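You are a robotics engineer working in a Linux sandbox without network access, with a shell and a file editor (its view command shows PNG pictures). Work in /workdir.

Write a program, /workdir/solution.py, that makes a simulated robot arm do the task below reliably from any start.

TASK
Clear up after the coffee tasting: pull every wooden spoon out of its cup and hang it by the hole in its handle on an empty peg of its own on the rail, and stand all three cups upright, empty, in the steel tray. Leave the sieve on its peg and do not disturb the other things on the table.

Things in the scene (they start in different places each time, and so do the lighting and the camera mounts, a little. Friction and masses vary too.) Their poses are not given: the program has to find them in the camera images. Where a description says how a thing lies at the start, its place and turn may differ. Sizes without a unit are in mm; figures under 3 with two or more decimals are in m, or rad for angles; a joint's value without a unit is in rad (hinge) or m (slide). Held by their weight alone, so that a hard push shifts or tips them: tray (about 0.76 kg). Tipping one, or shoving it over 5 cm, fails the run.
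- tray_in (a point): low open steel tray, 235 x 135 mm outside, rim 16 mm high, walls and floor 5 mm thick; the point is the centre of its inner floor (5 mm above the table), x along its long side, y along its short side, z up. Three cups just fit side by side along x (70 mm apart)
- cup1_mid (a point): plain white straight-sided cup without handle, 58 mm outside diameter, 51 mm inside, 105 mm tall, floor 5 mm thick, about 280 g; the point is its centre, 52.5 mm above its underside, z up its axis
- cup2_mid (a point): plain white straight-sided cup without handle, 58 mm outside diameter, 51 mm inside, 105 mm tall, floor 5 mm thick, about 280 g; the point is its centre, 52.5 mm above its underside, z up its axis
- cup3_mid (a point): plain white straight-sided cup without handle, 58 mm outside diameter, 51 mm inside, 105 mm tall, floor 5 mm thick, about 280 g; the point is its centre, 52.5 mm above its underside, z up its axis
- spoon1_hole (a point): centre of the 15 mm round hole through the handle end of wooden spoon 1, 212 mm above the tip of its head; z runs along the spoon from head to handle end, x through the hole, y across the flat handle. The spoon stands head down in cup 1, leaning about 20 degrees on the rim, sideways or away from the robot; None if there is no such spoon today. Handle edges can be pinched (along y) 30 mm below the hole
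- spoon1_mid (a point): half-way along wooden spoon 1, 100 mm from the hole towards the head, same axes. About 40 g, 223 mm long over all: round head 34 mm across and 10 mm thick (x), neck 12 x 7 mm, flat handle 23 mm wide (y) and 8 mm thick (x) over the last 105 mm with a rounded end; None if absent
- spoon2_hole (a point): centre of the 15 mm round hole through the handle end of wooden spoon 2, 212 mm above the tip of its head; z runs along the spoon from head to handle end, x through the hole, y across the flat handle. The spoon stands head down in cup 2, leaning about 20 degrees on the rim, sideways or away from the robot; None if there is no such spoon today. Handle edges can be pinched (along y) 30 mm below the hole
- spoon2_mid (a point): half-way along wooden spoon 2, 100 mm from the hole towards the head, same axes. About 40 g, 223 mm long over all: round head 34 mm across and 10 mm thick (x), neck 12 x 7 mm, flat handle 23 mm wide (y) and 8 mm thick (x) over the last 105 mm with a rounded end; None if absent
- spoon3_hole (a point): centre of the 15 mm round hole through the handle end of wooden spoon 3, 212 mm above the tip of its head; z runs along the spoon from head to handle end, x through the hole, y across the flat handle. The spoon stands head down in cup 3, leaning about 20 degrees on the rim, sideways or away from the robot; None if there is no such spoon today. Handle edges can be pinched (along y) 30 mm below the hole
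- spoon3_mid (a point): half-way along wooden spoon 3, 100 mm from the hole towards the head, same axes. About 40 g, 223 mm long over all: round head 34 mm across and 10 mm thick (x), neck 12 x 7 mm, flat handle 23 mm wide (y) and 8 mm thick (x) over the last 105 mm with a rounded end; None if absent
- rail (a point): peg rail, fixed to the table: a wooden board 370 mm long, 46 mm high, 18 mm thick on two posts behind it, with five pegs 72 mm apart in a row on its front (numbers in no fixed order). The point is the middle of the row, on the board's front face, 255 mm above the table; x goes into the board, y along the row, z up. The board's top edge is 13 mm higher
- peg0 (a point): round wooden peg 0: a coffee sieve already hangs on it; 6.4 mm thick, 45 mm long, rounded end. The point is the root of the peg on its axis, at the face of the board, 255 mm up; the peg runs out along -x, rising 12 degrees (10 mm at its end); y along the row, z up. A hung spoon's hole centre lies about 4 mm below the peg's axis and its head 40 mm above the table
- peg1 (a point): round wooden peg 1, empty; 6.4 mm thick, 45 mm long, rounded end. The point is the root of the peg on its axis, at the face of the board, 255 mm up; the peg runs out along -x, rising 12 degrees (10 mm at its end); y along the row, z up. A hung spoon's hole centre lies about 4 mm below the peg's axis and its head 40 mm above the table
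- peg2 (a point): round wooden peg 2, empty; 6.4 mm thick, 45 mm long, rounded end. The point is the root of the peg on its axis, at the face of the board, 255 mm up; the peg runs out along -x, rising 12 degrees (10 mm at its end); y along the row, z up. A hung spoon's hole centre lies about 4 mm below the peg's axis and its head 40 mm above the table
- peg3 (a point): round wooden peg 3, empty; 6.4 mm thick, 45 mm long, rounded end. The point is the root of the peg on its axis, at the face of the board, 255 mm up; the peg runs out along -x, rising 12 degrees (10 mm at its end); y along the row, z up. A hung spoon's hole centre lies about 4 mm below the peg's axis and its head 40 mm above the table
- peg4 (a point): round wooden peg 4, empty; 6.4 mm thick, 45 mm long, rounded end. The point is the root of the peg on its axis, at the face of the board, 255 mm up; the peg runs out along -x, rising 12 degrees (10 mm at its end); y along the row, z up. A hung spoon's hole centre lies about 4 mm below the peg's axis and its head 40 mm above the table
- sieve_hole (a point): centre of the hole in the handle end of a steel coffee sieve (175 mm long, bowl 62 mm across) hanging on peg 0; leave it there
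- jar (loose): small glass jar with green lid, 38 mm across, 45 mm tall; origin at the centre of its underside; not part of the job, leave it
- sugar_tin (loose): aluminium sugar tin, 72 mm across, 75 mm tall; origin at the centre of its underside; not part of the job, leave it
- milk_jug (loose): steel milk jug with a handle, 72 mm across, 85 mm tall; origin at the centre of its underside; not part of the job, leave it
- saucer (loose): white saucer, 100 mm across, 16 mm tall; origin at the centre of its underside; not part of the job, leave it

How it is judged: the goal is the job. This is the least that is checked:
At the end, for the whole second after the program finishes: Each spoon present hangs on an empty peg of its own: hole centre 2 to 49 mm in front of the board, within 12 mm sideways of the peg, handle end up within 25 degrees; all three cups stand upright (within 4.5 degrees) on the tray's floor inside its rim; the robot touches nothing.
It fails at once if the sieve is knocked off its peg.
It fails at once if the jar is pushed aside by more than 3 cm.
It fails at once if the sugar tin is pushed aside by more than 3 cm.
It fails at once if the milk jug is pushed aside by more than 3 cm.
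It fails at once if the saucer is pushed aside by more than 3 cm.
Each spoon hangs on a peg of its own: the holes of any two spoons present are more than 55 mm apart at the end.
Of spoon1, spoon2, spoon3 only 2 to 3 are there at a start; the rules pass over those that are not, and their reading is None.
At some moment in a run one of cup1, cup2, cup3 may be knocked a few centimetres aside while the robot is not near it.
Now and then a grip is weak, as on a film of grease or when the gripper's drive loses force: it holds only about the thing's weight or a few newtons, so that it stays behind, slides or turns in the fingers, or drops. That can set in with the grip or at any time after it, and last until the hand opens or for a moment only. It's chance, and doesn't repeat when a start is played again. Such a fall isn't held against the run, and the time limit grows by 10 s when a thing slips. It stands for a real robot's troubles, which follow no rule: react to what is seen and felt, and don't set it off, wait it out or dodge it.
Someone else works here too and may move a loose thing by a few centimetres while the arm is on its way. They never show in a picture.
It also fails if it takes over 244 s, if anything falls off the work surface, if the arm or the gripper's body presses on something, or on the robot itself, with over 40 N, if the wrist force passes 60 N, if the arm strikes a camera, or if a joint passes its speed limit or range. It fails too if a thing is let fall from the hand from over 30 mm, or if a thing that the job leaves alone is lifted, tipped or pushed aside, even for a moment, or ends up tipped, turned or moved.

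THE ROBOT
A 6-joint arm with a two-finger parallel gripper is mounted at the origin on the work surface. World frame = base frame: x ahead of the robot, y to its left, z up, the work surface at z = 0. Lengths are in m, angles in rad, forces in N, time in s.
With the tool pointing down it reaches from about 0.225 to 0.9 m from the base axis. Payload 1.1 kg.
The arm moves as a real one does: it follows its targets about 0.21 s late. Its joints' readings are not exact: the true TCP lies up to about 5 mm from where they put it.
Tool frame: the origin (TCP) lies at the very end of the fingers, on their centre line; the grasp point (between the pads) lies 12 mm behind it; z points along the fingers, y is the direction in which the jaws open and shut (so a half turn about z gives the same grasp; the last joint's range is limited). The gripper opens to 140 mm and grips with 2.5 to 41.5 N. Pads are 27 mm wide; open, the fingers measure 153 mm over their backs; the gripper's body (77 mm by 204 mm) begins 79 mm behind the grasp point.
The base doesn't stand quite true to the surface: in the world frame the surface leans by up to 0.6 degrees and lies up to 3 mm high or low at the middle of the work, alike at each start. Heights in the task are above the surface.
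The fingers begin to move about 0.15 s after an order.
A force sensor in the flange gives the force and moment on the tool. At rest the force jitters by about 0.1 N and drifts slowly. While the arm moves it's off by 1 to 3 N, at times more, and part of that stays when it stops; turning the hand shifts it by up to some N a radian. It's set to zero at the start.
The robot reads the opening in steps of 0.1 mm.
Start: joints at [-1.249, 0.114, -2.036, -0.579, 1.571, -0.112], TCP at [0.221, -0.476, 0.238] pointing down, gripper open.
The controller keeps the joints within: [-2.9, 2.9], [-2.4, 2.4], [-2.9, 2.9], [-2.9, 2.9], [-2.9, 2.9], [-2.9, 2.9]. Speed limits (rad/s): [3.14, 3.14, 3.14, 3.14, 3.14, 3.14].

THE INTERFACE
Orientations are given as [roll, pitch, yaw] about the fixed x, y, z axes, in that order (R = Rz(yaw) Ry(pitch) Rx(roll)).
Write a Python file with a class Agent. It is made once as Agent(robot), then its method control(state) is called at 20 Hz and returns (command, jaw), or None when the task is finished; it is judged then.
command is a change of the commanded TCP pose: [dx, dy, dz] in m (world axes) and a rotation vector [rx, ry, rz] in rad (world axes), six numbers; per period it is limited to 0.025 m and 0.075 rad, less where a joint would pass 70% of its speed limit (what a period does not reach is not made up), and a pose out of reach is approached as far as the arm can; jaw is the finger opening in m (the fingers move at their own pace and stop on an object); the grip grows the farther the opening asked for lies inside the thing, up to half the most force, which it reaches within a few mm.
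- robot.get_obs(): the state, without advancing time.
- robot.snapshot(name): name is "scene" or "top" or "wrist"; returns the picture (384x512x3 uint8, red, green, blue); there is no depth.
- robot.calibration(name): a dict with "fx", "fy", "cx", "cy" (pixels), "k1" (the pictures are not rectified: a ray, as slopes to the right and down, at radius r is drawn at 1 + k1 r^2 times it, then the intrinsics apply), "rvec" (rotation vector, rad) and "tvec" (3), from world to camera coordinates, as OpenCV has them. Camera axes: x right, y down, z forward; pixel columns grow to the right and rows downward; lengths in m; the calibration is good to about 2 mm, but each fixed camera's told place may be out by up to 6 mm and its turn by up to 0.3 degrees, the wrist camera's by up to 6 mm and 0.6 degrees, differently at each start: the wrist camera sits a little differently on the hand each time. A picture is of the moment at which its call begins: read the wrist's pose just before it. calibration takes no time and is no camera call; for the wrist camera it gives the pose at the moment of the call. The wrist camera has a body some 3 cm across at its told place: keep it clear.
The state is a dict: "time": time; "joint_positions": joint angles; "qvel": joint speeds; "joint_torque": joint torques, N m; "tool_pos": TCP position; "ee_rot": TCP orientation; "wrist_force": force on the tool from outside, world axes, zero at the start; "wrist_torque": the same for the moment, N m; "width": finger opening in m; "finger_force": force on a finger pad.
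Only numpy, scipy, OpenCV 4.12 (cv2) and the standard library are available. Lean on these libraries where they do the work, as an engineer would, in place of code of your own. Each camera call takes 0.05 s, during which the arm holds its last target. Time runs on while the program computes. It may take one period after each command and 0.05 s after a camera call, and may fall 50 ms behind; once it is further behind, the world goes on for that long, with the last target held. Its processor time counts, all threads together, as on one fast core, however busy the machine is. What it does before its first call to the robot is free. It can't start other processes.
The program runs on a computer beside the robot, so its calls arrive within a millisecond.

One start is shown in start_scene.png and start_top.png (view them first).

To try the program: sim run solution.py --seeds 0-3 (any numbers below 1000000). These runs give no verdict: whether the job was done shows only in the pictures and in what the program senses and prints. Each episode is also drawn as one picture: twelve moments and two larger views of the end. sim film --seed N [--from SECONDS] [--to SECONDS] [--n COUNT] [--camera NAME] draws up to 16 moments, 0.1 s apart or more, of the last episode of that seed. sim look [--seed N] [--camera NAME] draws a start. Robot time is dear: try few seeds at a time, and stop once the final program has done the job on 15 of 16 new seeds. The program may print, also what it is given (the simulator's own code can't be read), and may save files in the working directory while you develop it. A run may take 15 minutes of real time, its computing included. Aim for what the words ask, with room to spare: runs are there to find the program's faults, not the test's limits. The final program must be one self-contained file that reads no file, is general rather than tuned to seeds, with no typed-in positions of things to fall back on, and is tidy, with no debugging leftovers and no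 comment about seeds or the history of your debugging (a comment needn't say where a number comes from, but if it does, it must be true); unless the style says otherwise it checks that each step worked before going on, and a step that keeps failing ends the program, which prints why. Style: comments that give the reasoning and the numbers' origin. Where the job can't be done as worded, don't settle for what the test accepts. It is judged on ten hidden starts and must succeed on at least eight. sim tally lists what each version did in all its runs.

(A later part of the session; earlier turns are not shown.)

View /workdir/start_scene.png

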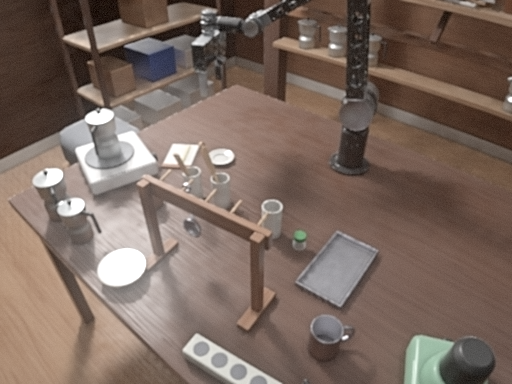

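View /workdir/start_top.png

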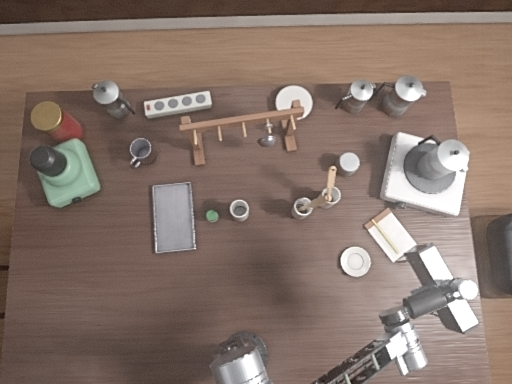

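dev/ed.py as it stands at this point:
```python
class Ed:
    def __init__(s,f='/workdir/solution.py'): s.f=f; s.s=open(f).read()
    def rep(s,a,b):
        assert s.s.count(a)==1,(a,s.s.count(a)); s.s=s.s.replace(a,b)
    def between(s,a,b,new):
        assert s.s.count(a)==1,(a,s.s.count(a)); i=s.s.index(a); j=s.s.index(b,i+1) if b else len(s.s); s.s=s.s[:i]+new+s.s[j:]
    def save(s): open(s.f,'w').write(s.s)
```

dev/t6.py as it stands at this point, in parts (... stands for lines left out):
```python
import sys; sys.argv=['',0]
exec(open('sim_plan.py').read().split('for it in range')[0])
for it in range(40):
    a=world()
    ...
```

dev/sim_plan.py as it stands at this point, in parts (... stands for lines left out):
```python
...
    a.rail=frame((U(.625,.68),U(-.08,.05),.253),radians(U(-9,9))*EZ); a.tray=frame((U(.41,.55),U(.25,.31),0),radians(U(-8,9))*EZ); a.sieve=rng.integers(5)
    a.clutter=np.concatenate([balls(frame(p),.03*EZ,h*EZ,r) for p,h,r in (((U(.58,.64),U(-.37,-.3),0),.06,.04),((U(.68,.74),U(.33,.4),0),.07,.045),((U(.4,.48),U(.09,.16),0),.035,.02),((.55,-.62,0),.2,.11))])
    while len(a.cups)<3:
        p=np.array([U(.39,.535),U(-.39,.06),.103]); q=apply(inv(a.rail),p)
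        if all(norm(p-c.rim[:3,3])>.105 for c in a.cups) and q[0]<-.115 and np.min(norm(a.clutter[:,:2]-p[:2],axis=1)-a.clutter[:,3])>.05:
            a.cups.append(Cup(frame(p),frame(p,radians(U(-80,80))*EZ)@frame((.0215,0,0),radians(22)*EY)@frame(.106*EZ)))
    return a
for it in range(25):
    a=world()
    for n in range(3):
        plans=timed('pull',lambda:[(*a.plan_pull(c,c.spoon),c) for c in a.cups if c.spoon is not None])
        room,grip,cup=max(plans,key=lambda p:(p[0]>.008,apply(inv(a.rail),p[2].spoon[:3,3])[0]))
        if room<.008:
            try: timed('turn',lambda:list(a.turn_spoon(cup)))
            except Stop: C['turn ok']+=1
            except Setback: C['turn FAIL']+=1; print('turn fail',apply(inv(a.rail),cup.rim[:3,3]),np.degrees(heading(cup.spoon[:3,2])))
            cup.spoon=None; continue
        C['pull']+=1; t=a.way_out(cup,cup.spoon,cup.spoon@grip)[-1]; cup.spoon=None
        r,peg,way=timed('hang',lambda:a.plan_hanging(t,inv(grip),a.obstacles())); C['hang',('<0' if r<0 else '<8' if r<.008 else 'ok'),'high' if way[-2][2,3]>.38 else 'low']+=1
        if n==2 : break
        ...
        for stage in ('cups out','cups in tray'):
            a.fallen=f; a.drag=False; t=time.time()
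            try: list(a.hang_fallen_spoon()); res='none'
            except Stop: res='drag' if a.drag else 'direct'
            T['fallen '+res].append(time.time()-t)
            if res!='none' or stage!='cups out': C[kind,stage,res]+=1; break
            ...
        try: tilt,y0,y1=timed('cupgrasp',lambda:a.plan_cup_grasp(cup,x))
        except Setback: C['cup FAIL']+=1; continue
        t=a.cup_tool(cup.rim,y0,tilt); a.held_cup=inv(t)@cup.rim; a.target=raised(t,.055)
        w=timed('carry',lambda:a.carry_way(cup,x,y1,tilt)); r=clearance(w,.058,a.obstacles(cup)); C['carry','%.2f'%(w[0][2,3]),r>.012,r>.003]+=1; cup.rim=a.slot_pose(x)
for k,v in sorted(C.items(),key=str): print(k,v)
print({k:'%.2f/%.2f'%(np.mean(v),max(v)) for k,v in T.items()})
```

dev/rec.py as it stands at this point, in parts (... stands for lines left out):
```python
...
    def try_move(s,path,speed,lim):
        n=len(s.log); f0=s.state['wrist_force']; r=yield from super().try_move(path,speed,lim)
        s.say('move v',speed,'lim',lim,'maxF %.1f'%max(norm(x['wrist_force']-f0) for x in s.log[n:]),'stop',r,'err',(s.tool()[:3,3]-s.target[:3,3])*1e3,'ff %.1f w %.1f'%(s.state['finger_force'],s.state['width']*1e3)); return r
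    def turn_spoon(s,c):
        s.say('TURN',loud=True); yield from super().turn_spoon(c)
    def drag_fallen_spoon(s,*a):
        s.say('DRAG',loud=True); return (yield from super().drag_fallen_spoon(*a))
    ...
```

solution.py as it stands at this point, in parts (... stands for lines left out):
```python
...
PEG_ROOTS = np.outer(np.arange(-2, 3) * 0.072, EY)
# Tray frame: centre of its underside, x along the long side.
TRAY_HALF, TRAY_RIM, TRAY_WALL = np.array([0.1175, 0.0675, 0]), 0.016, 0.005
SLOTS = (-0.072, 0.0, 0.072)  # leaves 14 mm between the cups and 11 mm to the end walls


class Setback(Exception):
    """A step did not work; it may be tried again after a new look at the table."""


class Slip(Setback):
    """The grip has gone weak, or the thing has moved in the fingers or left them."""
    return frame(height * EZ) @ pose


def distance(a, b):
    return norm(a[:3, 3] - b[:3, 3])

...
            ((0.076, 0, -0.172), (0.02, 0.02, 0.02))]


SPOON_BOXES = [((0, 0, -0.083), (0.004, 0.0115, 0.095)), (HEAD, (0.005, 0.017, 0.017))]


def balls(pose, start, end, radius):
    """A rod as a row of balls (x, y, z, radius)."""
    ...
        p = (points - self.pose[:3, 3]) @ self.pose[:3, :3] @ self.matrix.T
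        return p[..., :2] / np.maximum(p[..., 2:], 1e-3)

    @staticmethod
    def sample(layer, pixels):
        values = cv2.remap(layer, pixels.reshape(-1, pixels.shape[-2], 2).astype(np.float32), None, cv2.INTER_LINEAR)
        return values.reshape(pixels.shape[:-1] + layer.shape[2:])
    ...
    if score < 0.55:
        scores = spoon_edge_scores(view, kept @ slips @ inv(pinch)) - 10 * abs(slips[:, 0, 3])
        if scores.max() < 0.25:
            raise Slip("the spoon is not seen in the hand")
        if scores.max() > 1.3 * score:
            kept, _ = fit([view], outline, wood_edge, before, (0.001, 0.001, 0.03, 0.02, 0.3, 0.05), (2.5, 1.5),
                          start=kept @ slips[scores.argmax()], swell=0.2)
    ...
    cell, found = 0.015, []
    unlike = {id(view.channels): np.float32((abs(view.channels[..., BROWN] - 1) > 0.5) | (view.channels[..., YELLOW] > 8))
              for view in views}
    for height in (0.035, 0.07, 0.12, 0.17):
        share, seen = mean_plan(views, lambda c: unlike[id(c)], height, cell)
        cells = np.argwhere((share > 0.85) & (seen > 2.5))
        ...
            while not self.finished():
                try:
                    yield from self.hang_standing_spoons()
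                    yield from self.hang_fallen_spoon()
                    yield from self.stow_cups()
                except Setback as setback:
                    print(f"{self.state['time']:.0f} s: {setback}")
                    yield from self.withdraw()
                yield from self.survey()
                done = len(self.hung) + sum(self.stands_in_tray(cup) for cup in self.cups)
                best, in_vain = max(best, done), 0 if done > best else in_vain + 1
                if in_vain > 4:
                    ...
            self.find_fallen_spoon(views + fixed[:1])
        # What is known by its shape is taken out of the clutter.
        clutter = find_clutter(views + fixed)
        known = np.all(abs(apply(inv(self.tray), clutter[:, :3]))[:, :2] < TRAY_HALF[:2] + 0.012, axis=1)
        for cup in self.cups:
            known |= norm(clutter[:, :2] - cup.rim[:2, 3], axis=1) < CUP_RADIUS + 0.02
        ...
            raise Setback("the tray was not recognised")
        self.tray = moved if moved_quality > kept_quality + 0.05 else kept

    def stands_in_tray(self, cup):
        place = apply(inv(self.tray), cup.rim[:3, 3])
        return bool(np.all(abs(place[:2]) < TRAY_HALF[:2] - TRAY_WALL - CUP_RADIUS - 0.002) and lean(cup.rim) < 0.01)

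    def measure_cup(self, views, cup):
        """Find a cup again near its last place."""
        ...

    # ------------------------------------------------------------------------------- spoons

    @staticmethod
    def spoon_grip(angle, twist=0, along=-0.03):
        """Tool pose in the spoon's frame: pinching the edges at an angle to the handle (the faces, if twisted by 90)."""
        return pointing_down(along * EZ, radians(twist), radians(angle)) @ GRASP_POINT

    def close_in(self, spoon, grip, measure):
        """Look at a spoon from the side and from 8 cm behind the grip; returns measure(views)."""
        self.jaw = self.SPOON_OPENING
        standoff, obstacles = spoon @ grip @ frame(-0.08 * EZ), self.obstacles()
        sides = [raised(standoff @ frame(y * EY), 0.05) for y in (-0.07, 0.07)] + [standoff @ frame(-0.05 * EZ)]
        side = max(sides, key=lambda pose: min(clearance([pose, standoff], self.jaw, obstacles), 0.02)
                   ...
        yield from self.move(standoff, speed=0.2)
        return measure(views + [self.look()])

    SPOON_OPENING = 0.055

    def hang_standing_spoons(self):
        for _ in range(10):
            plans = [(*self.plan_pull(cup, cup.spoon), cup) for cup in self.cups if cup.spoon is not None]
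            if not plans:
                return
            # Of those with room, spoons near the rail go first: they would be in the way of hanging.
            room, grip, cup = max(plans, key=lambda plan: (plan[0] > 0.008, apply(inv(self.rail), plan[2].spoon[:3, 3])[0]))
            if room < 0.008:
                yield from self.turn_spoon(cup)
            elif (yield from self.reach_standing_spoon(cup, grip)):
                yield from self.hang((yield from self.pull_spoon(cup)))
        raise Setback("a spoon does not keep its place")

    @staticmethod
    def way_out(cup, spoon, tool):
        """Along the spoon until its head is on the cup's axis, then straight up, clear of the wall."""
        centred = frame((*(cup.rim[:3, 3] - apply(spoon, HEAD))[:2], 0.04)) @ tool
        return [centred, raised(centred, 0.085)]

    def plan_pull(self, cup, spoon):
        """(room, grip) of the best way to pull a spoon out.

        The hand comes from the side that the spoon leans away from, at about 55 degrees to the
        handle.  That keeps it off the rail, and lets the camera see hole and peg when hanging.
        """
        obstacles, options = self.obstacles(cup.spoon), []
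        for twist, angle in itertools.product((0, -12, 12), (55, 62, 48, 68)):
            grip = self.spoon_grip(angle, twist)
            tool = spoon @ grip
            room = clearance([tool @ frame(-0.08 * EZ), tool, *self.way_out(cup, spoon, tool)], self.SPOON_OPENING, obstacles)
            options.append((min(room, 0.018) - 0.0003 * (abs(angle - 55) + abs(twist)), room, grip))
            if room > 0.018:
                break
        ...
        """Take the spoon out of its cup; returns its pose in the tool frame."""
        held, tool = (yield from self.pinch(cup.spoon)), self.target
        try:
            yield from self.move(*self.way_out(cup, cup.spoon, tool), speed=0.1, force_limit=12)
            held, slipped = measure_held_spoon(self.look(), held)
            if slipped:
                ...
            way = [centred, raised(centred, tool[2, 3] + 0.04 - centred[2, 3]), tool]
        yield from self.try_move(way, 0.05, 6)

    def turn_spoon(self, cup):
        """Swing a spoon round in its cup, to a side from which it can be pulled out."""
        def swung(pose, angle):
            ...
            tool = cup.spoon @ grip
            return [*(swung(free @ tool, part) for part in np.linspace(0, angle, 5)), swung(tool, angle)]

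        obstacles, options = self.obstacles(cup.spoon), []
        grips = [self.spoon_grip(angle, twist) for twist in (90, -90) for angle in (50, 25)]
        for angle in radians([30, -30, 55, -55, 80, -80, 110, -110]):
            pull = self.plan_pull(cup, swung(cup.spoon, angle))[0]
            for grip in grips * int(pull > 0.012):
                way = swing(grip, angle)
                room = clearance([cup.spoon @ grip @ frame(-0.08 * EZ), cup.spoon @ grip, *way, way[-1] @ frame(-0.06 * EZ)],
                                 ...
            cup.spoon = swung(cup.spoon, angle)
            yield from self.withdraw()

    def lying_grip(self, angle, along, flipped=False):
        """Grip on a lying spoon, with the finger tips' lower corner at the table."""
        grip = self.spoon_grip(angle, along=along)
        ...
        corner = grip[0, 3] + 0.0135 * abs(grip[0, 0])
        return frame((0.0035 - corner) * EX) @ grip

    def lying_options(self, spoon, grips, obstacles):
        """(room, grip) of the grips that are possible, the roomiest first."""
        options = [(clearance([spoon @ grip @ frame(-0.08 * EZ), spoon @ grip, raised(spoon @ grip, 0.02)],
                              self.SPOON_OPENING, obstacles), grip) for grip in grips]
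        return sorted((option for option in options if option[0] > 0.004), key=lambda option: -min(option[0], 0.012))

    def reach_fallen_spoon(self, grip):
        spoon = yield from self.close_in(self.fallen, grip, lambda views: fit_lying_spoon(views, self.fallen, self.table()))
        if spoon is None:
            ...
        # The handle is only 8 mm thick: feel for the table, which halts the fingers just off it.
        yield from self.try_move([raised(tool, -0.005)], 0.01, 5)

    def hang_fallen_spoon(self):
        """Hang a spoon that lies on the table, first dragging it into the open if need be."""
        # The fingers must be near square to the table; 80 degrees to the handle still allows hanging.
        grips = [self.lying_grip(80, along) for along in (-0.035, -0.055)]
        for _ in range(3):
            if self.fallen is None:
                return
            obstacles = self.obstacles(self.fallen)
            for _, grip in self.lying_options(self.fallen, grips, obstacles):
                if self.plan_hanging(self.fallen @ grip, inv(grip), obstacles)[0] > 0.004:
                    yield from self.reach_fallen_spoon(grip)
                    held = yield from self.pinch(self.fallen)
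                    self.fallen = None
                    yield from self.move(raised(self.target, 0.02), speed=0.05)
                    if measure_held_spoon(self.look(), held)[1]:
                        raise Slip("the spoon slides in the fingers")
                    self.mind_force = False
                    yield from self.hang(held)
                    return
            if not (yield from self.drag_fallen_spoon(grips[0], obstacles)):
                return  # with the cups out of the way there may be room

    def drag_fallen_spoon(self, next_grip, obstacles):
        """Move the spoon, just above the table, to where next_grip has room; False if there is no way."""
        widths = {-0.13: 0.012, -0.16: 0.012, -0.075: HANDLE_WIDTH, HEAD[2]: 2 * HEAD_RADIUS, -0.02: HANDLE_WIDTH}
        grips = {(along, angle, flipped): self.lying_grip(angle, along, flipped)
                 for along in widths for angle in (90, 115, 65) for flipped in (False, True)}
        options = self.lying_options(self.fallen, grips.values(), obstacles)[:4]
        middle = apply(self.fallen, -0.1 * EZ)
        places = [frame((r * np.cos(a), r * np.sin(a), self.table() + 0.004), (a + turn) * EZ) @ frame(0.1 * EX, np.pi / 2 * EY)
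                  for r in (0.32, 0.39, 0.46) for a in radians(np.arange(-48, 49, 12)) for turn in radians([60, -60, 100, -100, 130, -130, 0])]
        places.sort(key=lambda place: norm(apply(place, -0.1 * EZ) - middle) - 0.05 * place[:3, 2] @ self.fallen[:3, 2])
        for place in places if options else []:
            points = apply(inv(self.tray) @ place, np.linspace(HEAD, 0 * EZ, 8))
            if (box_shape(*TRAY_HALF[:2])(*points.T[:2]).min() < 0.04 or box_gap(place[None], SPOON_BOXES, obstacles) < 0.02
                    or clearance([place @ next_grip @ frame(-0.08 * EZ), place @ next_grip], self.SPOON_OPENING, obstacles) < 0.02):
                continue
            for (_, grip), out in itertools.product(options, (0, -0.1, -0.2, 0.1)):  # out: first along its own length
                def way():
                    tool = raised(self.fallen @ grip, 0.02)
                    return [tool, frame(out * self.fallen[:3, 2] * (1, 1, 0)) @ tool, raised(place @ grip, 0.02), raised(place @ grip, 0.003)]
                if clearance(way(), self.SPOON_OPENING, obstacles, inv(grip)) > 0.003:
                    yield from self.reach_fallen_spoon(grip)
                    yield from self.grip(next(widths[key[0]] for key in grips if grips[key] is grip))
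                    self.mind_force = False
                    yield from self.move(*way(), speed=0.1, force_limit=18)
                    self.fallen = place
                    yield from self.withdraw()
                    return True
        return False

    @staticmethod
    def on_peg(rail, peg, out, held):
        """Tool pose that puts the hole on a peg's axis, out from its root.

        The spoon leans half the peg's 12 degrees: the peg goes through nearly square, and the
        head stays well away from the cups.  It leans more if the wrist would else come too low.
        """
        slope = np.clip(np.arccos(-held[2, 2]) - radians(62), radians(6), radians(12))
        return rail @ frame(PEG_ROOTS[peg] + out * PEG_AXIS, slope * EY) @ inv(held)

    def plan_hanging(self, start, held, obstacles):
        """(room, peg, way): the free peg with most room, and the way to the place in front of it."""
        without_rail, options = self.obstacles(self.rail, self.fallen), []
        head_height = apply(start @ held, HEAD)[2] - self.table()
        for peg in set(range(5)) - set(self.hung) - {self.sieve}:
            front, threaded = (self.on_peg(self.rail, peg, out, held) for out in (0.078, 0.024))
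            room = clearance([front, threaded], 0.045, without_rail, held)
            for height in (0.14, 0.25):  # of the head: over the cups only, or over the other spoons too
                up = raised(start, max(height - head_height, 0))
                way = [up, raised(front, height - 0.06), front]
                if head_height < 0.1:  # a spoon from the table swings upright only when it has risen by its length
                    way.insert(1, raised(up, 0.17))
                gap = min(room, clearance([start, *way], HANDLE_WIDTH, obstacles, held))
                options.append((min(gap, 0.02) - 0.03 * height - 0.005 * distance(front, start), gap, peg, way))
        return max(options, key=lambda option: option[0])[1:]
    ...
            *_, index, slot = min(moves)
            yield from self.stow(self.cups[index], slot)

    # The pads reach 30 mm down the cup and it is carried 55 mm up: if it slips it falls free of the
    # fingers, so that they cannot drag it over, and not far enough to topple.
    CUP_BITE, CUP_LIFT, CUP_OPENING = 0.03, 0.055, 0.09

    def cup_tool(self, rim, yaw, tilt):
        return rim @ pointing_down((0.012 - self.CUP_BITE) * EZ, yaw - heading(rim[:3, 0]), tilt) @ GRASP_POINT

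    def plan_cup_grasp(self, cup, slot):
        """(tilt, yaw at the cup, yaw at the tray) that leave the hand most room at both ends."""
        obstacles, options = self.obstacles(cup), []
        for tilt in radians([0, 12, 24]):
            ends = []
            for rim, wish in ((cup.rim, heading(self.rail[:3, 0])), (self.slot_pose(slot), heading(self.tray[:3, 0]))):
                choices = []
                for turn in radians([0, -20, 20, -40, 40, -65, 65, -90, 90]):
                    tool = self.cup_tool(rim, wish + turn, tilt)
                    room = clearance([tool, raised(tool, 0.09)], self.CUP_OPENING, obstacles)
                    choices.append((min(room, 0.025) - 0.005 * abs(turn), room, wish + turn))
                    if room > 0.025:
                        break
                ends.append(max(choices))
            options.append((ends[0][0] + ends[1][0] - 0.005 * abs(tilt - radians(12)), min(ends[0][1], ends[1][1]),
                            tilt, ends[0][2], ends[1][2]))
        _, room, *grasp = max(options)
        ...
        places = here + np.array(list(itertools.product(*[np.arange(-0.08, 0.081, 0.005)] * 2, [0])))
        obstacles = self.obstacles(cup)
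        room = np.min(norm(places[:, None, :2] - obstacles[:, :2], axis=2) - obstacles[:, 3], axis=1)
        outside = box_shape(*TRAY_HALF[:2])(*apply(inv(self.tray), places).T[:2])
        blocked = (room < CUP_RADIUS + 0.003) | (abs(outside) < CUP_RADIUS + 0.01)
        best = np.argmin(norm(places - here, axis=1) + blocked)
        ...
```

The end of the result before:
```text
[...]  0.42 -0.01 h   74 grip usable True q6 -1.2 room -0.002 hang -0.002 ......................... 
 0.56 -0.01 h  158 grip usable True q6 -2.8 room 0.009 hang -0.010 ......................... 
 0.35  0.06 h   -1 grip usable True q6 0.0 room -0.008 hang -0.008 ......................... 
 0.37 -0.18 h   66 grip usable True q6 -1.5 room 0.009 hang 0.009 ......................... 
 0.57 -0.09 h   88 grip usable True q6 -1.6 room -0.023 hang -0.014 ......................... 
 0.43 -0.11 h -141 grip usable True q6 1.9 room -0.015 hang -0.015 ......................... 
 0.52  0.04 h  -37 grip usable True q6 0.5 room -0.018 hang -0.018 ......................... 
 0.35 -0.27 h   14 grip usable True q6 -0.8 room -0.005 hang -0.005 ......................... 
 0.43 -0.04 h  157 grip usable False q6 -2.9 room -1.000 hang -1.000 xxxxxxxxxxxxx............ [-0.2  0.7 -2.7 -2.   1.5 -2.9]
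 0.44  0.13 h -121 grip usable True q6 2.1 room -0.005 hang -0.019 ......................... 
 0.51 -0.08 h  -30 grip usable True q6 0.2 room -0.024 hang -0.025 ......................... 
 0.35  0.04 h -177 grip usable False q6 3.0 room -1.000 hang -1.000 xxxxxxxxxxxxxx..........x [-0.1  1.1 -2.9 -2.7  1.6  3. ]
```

```bash
cd /workdir/dev; cat > grips.py <<'E'
import pickle,numpy as np,sys
from scipy.spatial.transform import Rotation as R
for k in sys.argv[1:]:
    L=pickle.load(open(f'../data/r{k}.pkl','rb'))[1]; i=1
    while i<len(L):
        if L[i]['finger_force']>0 and L[i-1]['finger_force']==0:
            j=i
            while j<len(L) and L[j]['finger_force']>0: j+=1
            w=np.array([s['width']*1e3 for s in L[i:j]]); f=np.array([s['finger_force'] for s in L[i:j]]); M=R.from_euler('xyz',L[i]['ee_rot']).as_matrix()
            print(k,'t %.1f dur %.1f'%(L[i]['time'],(j-i)*.05),'w first %.1f med %.1f min %.1f'%(w[min(1,len(w)-1)],np.median(w),w.min()),'f med %.1f min %.1f'%(np.median(f),f[1:-1].min(initial=99)),'tilt %.0f'%np.degrees(np.arccos(-M[2,2])),'z %.0f'%(L[i]['tool_pos'][2]*1e3))
            i=j
        i+=1
E
python3 grips.py 1 2 3 4 5 | awk '$8>40'; cd ..; sim film --seed 5 --from 79.8 --to 81.6 --n 12 --camera wrist
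```

```text
1 t 75.3 dur 9.0 w first 58.2 med 58.2 min 58.2 f med 20.7 min 20.7 tilt 24 z 76
1 t 95.6 dur 8.8 w first 57.9 med 57.9 min 57.9 f med 20.7 min 20.7 tilt 12 z 74
1 t 110.5 dur 9.0 w first 58.5 med 58.5 min 58.5 f med 20.7 min 20.7 tilt 12 z 73
2 t 38.4 dur 6.9 w first 58.5 med 58.5 min 58.5 f med 20.7 min 20.7 tilt 24 z 74
2 t 53.1 dur 0.7 w first 57.9 med 56.4 min 55.6 f med 18.2 min 18.1 tilt 12 z 74
2 t 65.0 dur 9.7 w first 56.4 med 56.4 min 56.4 f med 20.7 min 20.7 tilt 12 z 75
2 t 82.0 dur 12.6 w first 58.3 med 58.3 min 58.3 f med 20.7 min 20.7 tilt 24 z 74
3 t 72.0 dur 7.4 w first 58.0 med 58.0 min 58.0 f med 20.7 min 20.7 tilt 12 z 76
3 t 85.5 dur 8.6 w first 56.6 med 56.6 min 56.6 f med 20.7 min 20.7 tilt 12 z 71
3 t 101.1 dur 9.6 w first 58.5 med 58.5 min 58.5 f med 20.7 min 20.7 tilt 12 z 75
4 t 38.6 dur 7.0 w first 57.7 med 57.7 min 57.7 f med 20.7 min 20.7 tilt 12 z 75
4 t 52.8 dur 8.7 w first 57.6 med 57.6 min 57.6 f med 20.7 min 20.7 tilt 12 z 75
4 t 68.4 dur 9.8 w first 57.3 med 57.3 min 57.3 f med 20.7 min 20.7 tilt 12 z 75
5 t 49.9 dur 7.2 w first 58.5 med 58.5 min 58.5 f med 20.7 min 20.7 tilt 12 z 73
5 t 64.0 dur 8.5 w first 57.0 med 57.0 min 57.0 f med 20.7 min 20.7 tilt 12 z 73
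5 t 80.0 dur 1.0 w first 56.9 med 56.9 min 55.9 f med 20.7 min 20.5 tilt 12 z 73
5 t 92.2 dur 9.0 w first 56.4 med 56.4 min 56.4 f med 20.7 min 20.7 tilt 12 z 73
picture: /workdir/pics/part_1_5.png
```

View /workdir/pics/part_1_5.png

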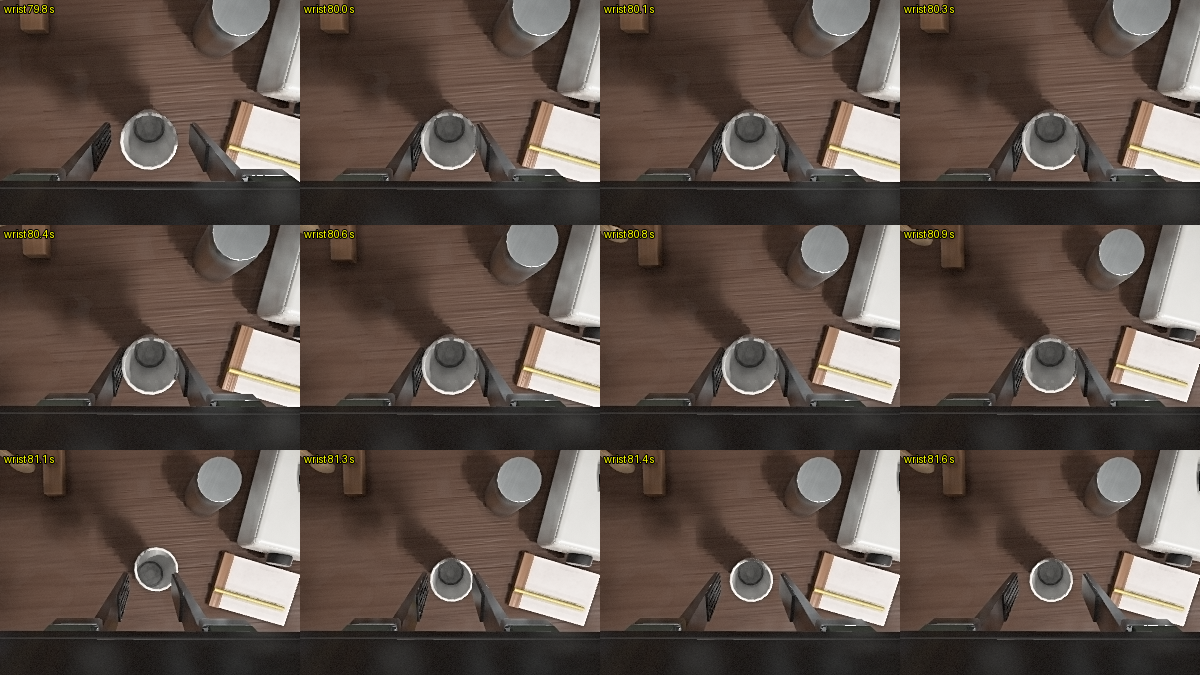

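```bash
cd /workdir && cp solution.py dev/v5.py && python3 - <<'E'
import sys,re; sys.path.insert(0,'dev')
from ed import Ed
e=Ed()
# constants to the top
e.rep('''    SPOON_OPENING = 0.055

''','')
e.between("    # The pads reach 30 mm down the cup and it is carried","    def cup_tool",'')
for n in ("SPOON_OPENING","CUP_BITE","CUP_LIFT","CUP_OPENING"): e.s=e.s.replace("self."+n,n)
e.rep('''SLOTS = (-0.072, 0.0, 0.072)  # leaves 14 mm between the cups and 11 mm to the end walls
''','''SLOTS = (-0.072, 0.0, 0.072)  # leaves 14 mm between the cups and 11 mm to the end walls

SPOON_OPENING, CUP_OPENING = 0.055, 0.09  # 16 mm to spare on either side
# The pads reach 30 mm down the cup and it is carried 55 mm up: if it slips it falls free of the
# fingers, so that they cannot drag it over, and not far enough to topple.
CUP_BITE, CUP_LIFT = 0.03, 0.055
''')
e.rep('''SPOON_BOXES = [((0, 0, -0.083), (0.004, 0.0115, 0.095)), (HEAD, (0.005, 0.017, 0.017))]
''','''SPOON_BOXES = [((0, 0, -0.083), (0.004, 0.0115, 0.095)), (HEAD, (0.005, 0.017, 0.017))]
CUP_BOXES = [((0, 0, -CUP_HEIGHT / 2), (CUP_RADIUS, CUP_RADIUS, CUP_HEIGHT / 2))]
''')
e.rep("for height in (0.035, 0.07, 0.12, 0.17):","for height in (0.005, 0.035, 0.07, 0.12, 0.17):")
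e.rep('''            plans = [(*self.plan_pull(cup, cup.spoon), cup) for cup in self.cups if cup.spoon is not None]
''','''            plans = [(*self.plan_pull(cup, self.obstacles(cup, cup.spoon)), cup)
                     for cup in self.cups if cup.spoon is not None]
''')
e.rep("yield from self.turn_spoon(cup)","yield from self.shift_cup(cup)")
e.rep("def way_out(cup, spoon, tool):","def way_out(cup, tool):")
e.rep("apply(spoon, HEAD))[:2], 0.04)) @ tool","apply(cup.spoon, HEAD))[:2], 0.04)) @ tool")
e.rep("def plan_pull(self, cup, spoon):","def plan_pull(self, cup, obstacles):")
e.rep('''        obstacles, options = self.obstacles(cup.spoon), []
        for twist, angle in itertools.product((0, -12, 12), (55, 62, 48, 68)):
            grip = self.spoon_grip(angle, twist)
            tool = spoon @ grip
            room = clearance([tool @ frame(-0.08 * EZ), tool, *self.way_out(cup, spoon, tool)], SPOON_OPENING, obstacles)
''','''        options = []
        for twist, angle in itertools.product((0, -12, 12), (55, 62, 48, 68)):
            grip = self.spoon_grip(angle, twist)
            tool = cup.spoon @ grip
            room = clearance([backed(tool), tool, *self.way_out(cup, tool)], SPOON_OPENING, obstacles)
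''')
e.rep("self.way_out(cup, cup.spoon, tool)","self.way_out(cup, tool)")
e.rep('''def distance(a, b):''','''def backed(tool, length=0.08):
    """A tool pose drawn back along the fingers."""
    return tool @ frame(-length * EZ)


def distance(a, b):''')
e.rep(''' pinching the edges at an angle to the handle (the faces, if twisted by 90)."""''',''' pinching the edges, at an angle (degrees) to the handle."""''')
e.between("    def turn_spoon(","    def lying_grip",'''    def plan_shift(self, cup):
        """(tool, shift): a grasp from the side, below the spoon, and the least shift that frees the spoon."""
        with_spoon, obstacles = self.obstacles(cup), self.obstacles(cup, cup.spoon)
        tools = [raised(self.cup_tool(cup.rim, heading(cup.rim[:3, 3]) + turn, tilt), -0.022)
                 for turn in radians([0, -20, 20, -40, 40, -60, 60]) for tilt in radians([50, 38, 62])]
        rooms = [min(clearance([backed(tool), tool], CUP_OPENING, with_spoon), 0.012) for tool in tools]
        tools = [tools[i] for i in np.argsort(np.negative(rooms), kind="stable")[:8] if rooms[i] > 0.003]
        for length, angle in itertools.product((0.04, 0.07, 0.1, 0.14), radians(np.arange(0, 360, 30))):
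            shift = frame((-length * np.cos(angle), length * np.sin(angle), 0))
            moved = Cup(shift @ cup.rim, shift @ cup.spoon)
            if (self.outside_tray(moved.rim[:3, 3]) > 0.05
                    and box_gap(densify([cup.rim, moved.rim], 6)[2:], CUP_BOXES, obstacles) > 0.008
                    and box_gap(densify([cup.spoon, moved.spoon], 6)[2:], SPOON_BOXES, obstacles) > 0.008
                    and self.plan_pull(moved, obstacles)[0] > 0.016):
                for tool in tools:
                    if clearance([tool, shift @ tool, backed(shift @ tool)], CUP_OPENING, obstacles) > 0.003:
                        return tool, shift
        raise Setback("there is no room to grasp a spoon")

    def shift_cup(self, cup):
        """Move a cup, just off the table, to where its spoon can be pulled out."""
        (tool, shift), expected, self.jaw = self.plan_shift(cup), cup.rim, CUP_OPENING
        yield from self.travel(backed(tool))
        self.measure_cup([self.look()], cup)
        if distance(cup.rim, expected) > 0.01:
            raise Setback("a cup is not where it was")
        tool = cup.rim @ inv(expected) @ tool
        yield from self.move(backed(tool, 0.06), tool, speed=0.08, force_limit=9)
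        yield from self.grip(2 * CUP_RADIUS)
        try:
            yield from self.move(raised(tool, 0.005), raised(shift @ tool, 0.005), speed=0.06, force_limit=10)
            yield from self.try_move([raised(self.target, -0.01)], 0.012, 6)
        finally:
            self.held_width = None
        yield from self.release(CUP_OPENING)
        yield from self.move(backed(self.target), speed=0.12)
        cup.rim, cup.spoon = shift @ cup.rim, shift @ cup.spoon

''')
e.rep('''    def stands_in_tray(self, cup):''','''    def outside_tray(self, points):
        """Level distance of points from the tray's outline, negative inside."""
        return box_shape(*TRAY_HALF[:2])(*apply(inv(self.tray), points).T[:2])

    def stands_in_tray(self, cup):''')
e.rep('''        place = apply(inv(self.tray), cup.rim[:3, 3])
        return bool(np.all(abs(place[:2]) < TRAY_HALF[:2] - TRAY_WALL - CUP_RADIUS - 0.002) and lean(cup.rim) < 0.01)
''','''        return self.outside_tray(cup.rim[:3, 3]) < -(TRAY_WALL + CUP_RADIUS + 0.002) and lean(cup.rim) < 0.01
''')
e.rep("known = np.all(abs(apply(inv(self.tray), clutter[:, :3]))[:, :2] < TRAY_HALF[:2] + 0.012, axis=1)","known = self.outside_tray(clutter[:, :3]) < 0.012")
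e.rep("outside = box_shape(*TRAY_HALF[:2])(*apply(inv(self.tray), places).T[:2])","outside = self.outside_tray(places)")
e.rep("- 0.005 * abs(tilt - radians(12)), min","- 0.01 * tilt, min")
e.rep('''that leave the hand most room at both ends."""''','''that leave the hand most room at both ends.

        Upright is best: a cup that slides out of tilted pads is flicked by their lower corners.
        """''')
# a spoon that is felt but not made out in the picture must not be let go
e.rep('''            raise Slip("the spoon is not seen in the hand")
''','''            return held, True
''')
e.rep('''                    print(f"{self.state['time']:.0f} s: {setback}")
''','''                    print(f"{self.state['time']:.0f} s: {setback}")
                    if self.held_width:
                        raise GiveUp("the hand holds a thing that it has no place to put down")
''')
e.rep('''                    yield from self.hang_fallen_spoon()
                    yield from self.stow_cups()
''','''                    yield from self.hang_fallen_spoon()
                    yield from self.stow_cups()
''')
e.between("    def hang_fallen_spoon(","    @staticmethod\n    def on_peg",'''    def hang_fallen_spoon(self):
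        """Hang a spoon that lies on the table, first dragging it into the open if need be."""
        # The fingers must be near square to the table; 80 degrees to the handle still allows hanging.
        grips = [self.lying_grip(80, along) for along in (-0.035, -0.055)]
        for _ in range(3):
            if self.fallen is None:
                return
            obstacles = self.obstacles(self.fallen)
            for grip in self.lying_options(grips, obstacles):
                if self.plan_hanging(self.fallen @ grip, inv(grip), obstacles)[0] > 0.004:
                    yield from self.reach_fallen_spoon(grip)
                    yield from self.hang((yield from self.lift_fallen_spoon()))
                    return
            # Mostly it is the cups that are in the way: they go first, unless the spoon takes up the tray.
            in_tray = self.outside_tray(apply(self.fallen, np.linspace(HEAD, 0 * EZ, 8))).min() < -0.01
            if not (in_tray or all(self.stands_in_tray(cup) for cup in self.cups)):
                return
            yield from self.drag_fallen_spoon(grips[0], obstacles)

    def lift_fallen_spoon(self):
        """Take the spoon 20 mm off the table; returns its pose in the tool frame."""
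        held, tool = (yield from self.pinch(self.fallen)), self.target
        try:
            yield from self.move(raised(tool, 0.02), speed=0.05)
            if measure_held_spoon(self.look(), held)[1]:
                raise Slip("the spoon turns in the fingers")
        except Setback:
            self.held_width = None
            yield from self.try_move([raised(tool, 0.002)], 0.04, 6)
            raise
        self.fallen, self.mind_force = None, False
        return held

    def plan_drag(self, next_grip, obstacles):
        """(grip, width there, slide along its length, place) that take the spoon to where next_grip has room."""
        widths = {-0.13: 0.012, -0.16: 0.012, -0.075: HANDLE_WIDTH, HEAD[2]: 2 * HEAD_RADIUS, -0.02: HANDLE_WIDTH}
        grips = [(self.lying_grip(angle, along, flipped), width)
                 for along, width in widths.items() for angle in (90, 115, 65) for flipped in (False, True)]
        best = self.lying_options([grip for grip, _ in grips], obstacles)[:4]
        grips = [(grip, width) for grip, width in grips if any(grip is other for other in best)]
        lying = frame((0.1, 0, self.table() + 0.004), np.pi / 2 * EY)
        places = [frame((radius * np.cos(a), radius * np.sin(a), 0), (a + turn) * EZ) @ lying
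                  for radius in (0.32, 0.39, 0.46) for a in radians(np.arange(-48, 49, 12))
                  for turn in radians([60, -60, 100, -100, 130, -130, 0])]
        places.sort(key=lambda place: distance(place, self.fallen) + norm(apply(place - self.fallen, HEAD)))
        open_places = (place for place in places
                       if self.outside_tray(apply(place, np.linspace(HEAD, 0 * EZ, 8))).min() > 0.04
                       and box_gap(place[None], SPOON_BOXES, obstacles) > 0.02
                       and clearance([backed(place @ next_grip), place @ next_grip], SPOON_OPENING, obstacles) > 0.02)
        for place in itertools.islice(open_places, 25):
            for (grip, width), slide in itertools.product(grips, (0, -0.1, -0.2, 0.1)):
                if clearance(self.drag_way(grip, slide, place), SPOON_OPENING, obstacles, inv(grip)) > 0.003:
                    return grip, width, slide, place
        raise Setback("the fallen spoon is out of the hand's reach")

    def drag_way(self, grip, slide, place):
        """20 mm up, which clears the tray's rim and the rail's feet and is no height to fall from."""
        tool = raised(self.fallen @ grip, 0.02)
        return [tool, frame(slide * self.fallen[:3, 2] * (1, 1, 0)) @ tool, raised(place @ grip, 0.02),
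                raised(place @ grip, 0.003)]

    def drag_fallen_spoon(self, next_grip, obstacles):
        grip, width, slide, place = self.plan_drag(next_grip, obstacles)
        yield from self.reach_fallen_spoon(grip)
        yield from self.grip(width)
        self.mind_force = False
        try:
            yield from self.move(*self.drag_way(grip, slide, place), speed=0.1, force_limit=18)
        finally:
            self.held_width = None
        self.fallen = place
        yield from self.withdraw()

''')
e.between("    def lying_options(","    def reach_fallen_spoon",'''    def lying_options(self, grips, obstacles):
        """Those grips on the fallen spoon that are possible, the roomiest first."""
        rooms = [min(clearance([backed(tool), tool, raised(tool, 0.02)], SPOON_OPENING, obstacles), 0.012)
                 for tool in self.fallen @ np.array(grips)]
        return [grips[i] for i in np.argsort(np.negative(rooms), kind="stable") if rooms[i] > 0.004]

''')
e.rep("standoff, obstacles = spoon @ grip @ frame(-0.08 * EZ), self.obstacles()","standoff, obstacles = backed(spoon @ grip), self.obstacles()")
e.s=re.sub(r"(standoff|tool|self\.target) @ frame\(-(0\.0\d) \* EZ\)",lambda m:f"backed({m[1]}, {m[2]})",e.s)
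e.save()
E
grep -n "frame(-0.0. \* EZ)" solution.py
cd dev && python3 - <<'E'
from ed import Ed
e=Ed('sim_plan.py')
e.rep("a.plan_pull(c,c.spoon)","a.plan_pull(c,a.obstacles(c,c.spoon))")
e.rep("try: timed('turn',lambda:list(a.turn_spoon(cup)))\n            except Stop: C['turn ok']+=1","try: timed('turn',lambda:a.plan_shift(cup)); C['turn ok']+=1")
e.rep("a.way_out(cup,cup.spoon,cup.spoon@grip)","a.way_out(cup,cup.spoon@grip)")
e.rep("            except Stop: res=","            except Setback: res='none'\n            except Stop: res=")
e.rep("q[0]<-.115","q[0]<-float(sys.argv[2])"); e.rep("U(.39,.535)","U(.39,.56)")
e.rep("C['carry',","C['tilt %.0f'%np.degrees(tilt)]+=1; C['carry',")
e.save()
e=Ed('rec.py'); e.rep("def turn_spoon(s,c):\n        s.say('TURN',loud=True); yield from super().turn_spoon(c)","def shift_cup(s,c):\n        s.say('SHIFT',loud=True); yield from super().shift_cup(c)"); e.save()
E
for i in 1 2 3; do python3 sim_plan.py $i .09 > /tmp/p$i.txt 2>&1 & done; wait; cat /tmp/p[123].txt
```

```text
pull 71
tilt 0 56
tilt 12 10
tilt 24 9
turn ok 4
('carry', '0.13', np.True_, np.True_) 49
('carry', '0.20', np.True_, np.True_) 25
('carry', '0.27', np.True_, np.True_) 1
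('hang', 'ok', 'high') 9
('hang', 'ok', 'low') 62
('open', 'cups in tray', 'direct') 5
('open', 'cups in tray', 'drag') 8
('open', 'cups in tray', 'none') 8
('open', 'cups out', 'direct') 4
('rail', 'cups in tray', 'drag') 21
('rail', 'cups in tray', 'none') 4
{'pull': '0.05/0.33', 'hang': '0.06/0.19', 'fallen none': '0.33/2.73', 'fallen drag': '0.25/0.48', 'cupgrasp': '0.04/0.13', 'carry': '0.31/1.76', 'turn': '1.00/2.03', 'fallen direct': '0.06/0.10'}
pull 69
tilt 0 52
tilt 12 10
tilt 24 13
turn ok 6
('carry', '0.13', np.True_, np.True_) 46
('carry', '0.20', np.True_, np.True_) 29
('hang', '<0', 'low') 2
('hang', '<8', 'low') 2
('hang', 'ok', 'high') 3
('hang', 'ok', 'low') 62
('open', 'cups in tray', 'direct') 5
('open', 'cups in tray', 'drag') 13
('open', 'cups in tray', 'none') 4
('open', 'cups out', 'direct') 3
('rail', 'cups in tray', 'drag') 21
('rail', 'cups in tray', 'none') 4
{'pull': '0.06/0.29', 'hang': '0.06/0.17', 'fallen none': '0.25/3.11', 'fallen drag': '0.26/0.81', 'cupgrasp': '0.04/0.18', 'carry': '0.31/1.92', 'fallen direct': '0.05/0.06', 'turn': '0.35/1.08'}
pull 69
tilt 0 50
tilt 12 14
tilt 24 11
turn ok 6
('carry', '0.13', np.True_, np.True_) 49
('carry', '0.20', np.True_, np.True_) 25
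('carry', '0.27', np.True_, np.True_) 1
('hang', '<0', 'low') 1
('hang', '<8', 'low') 1
('hang', 'ok', 'high') 7
('hang', 'ok', 'low') 60
('open', 'cups in tray', 'direct') 4
('open', 'cups in tray', 'drag') 11
('open', 'cups in tray', 'none') 5
('open', 'cups out', 'direct') 5
('rail', 'cups in tray', 'drag') 18
('rail', 'cups in tray', 'none') 7
{'pull': '0.07/0.48', 'hang': '0.07/0.19', 'fallen direct': '0.05/0.06', 'fallen none': '0.22/2.55', 'cupgrasp': '0.05/0.18', 'carry': '0.34/1.99', 'turn': '0.12/0.15', 'fallen drag': '0.27/0.97'}
```

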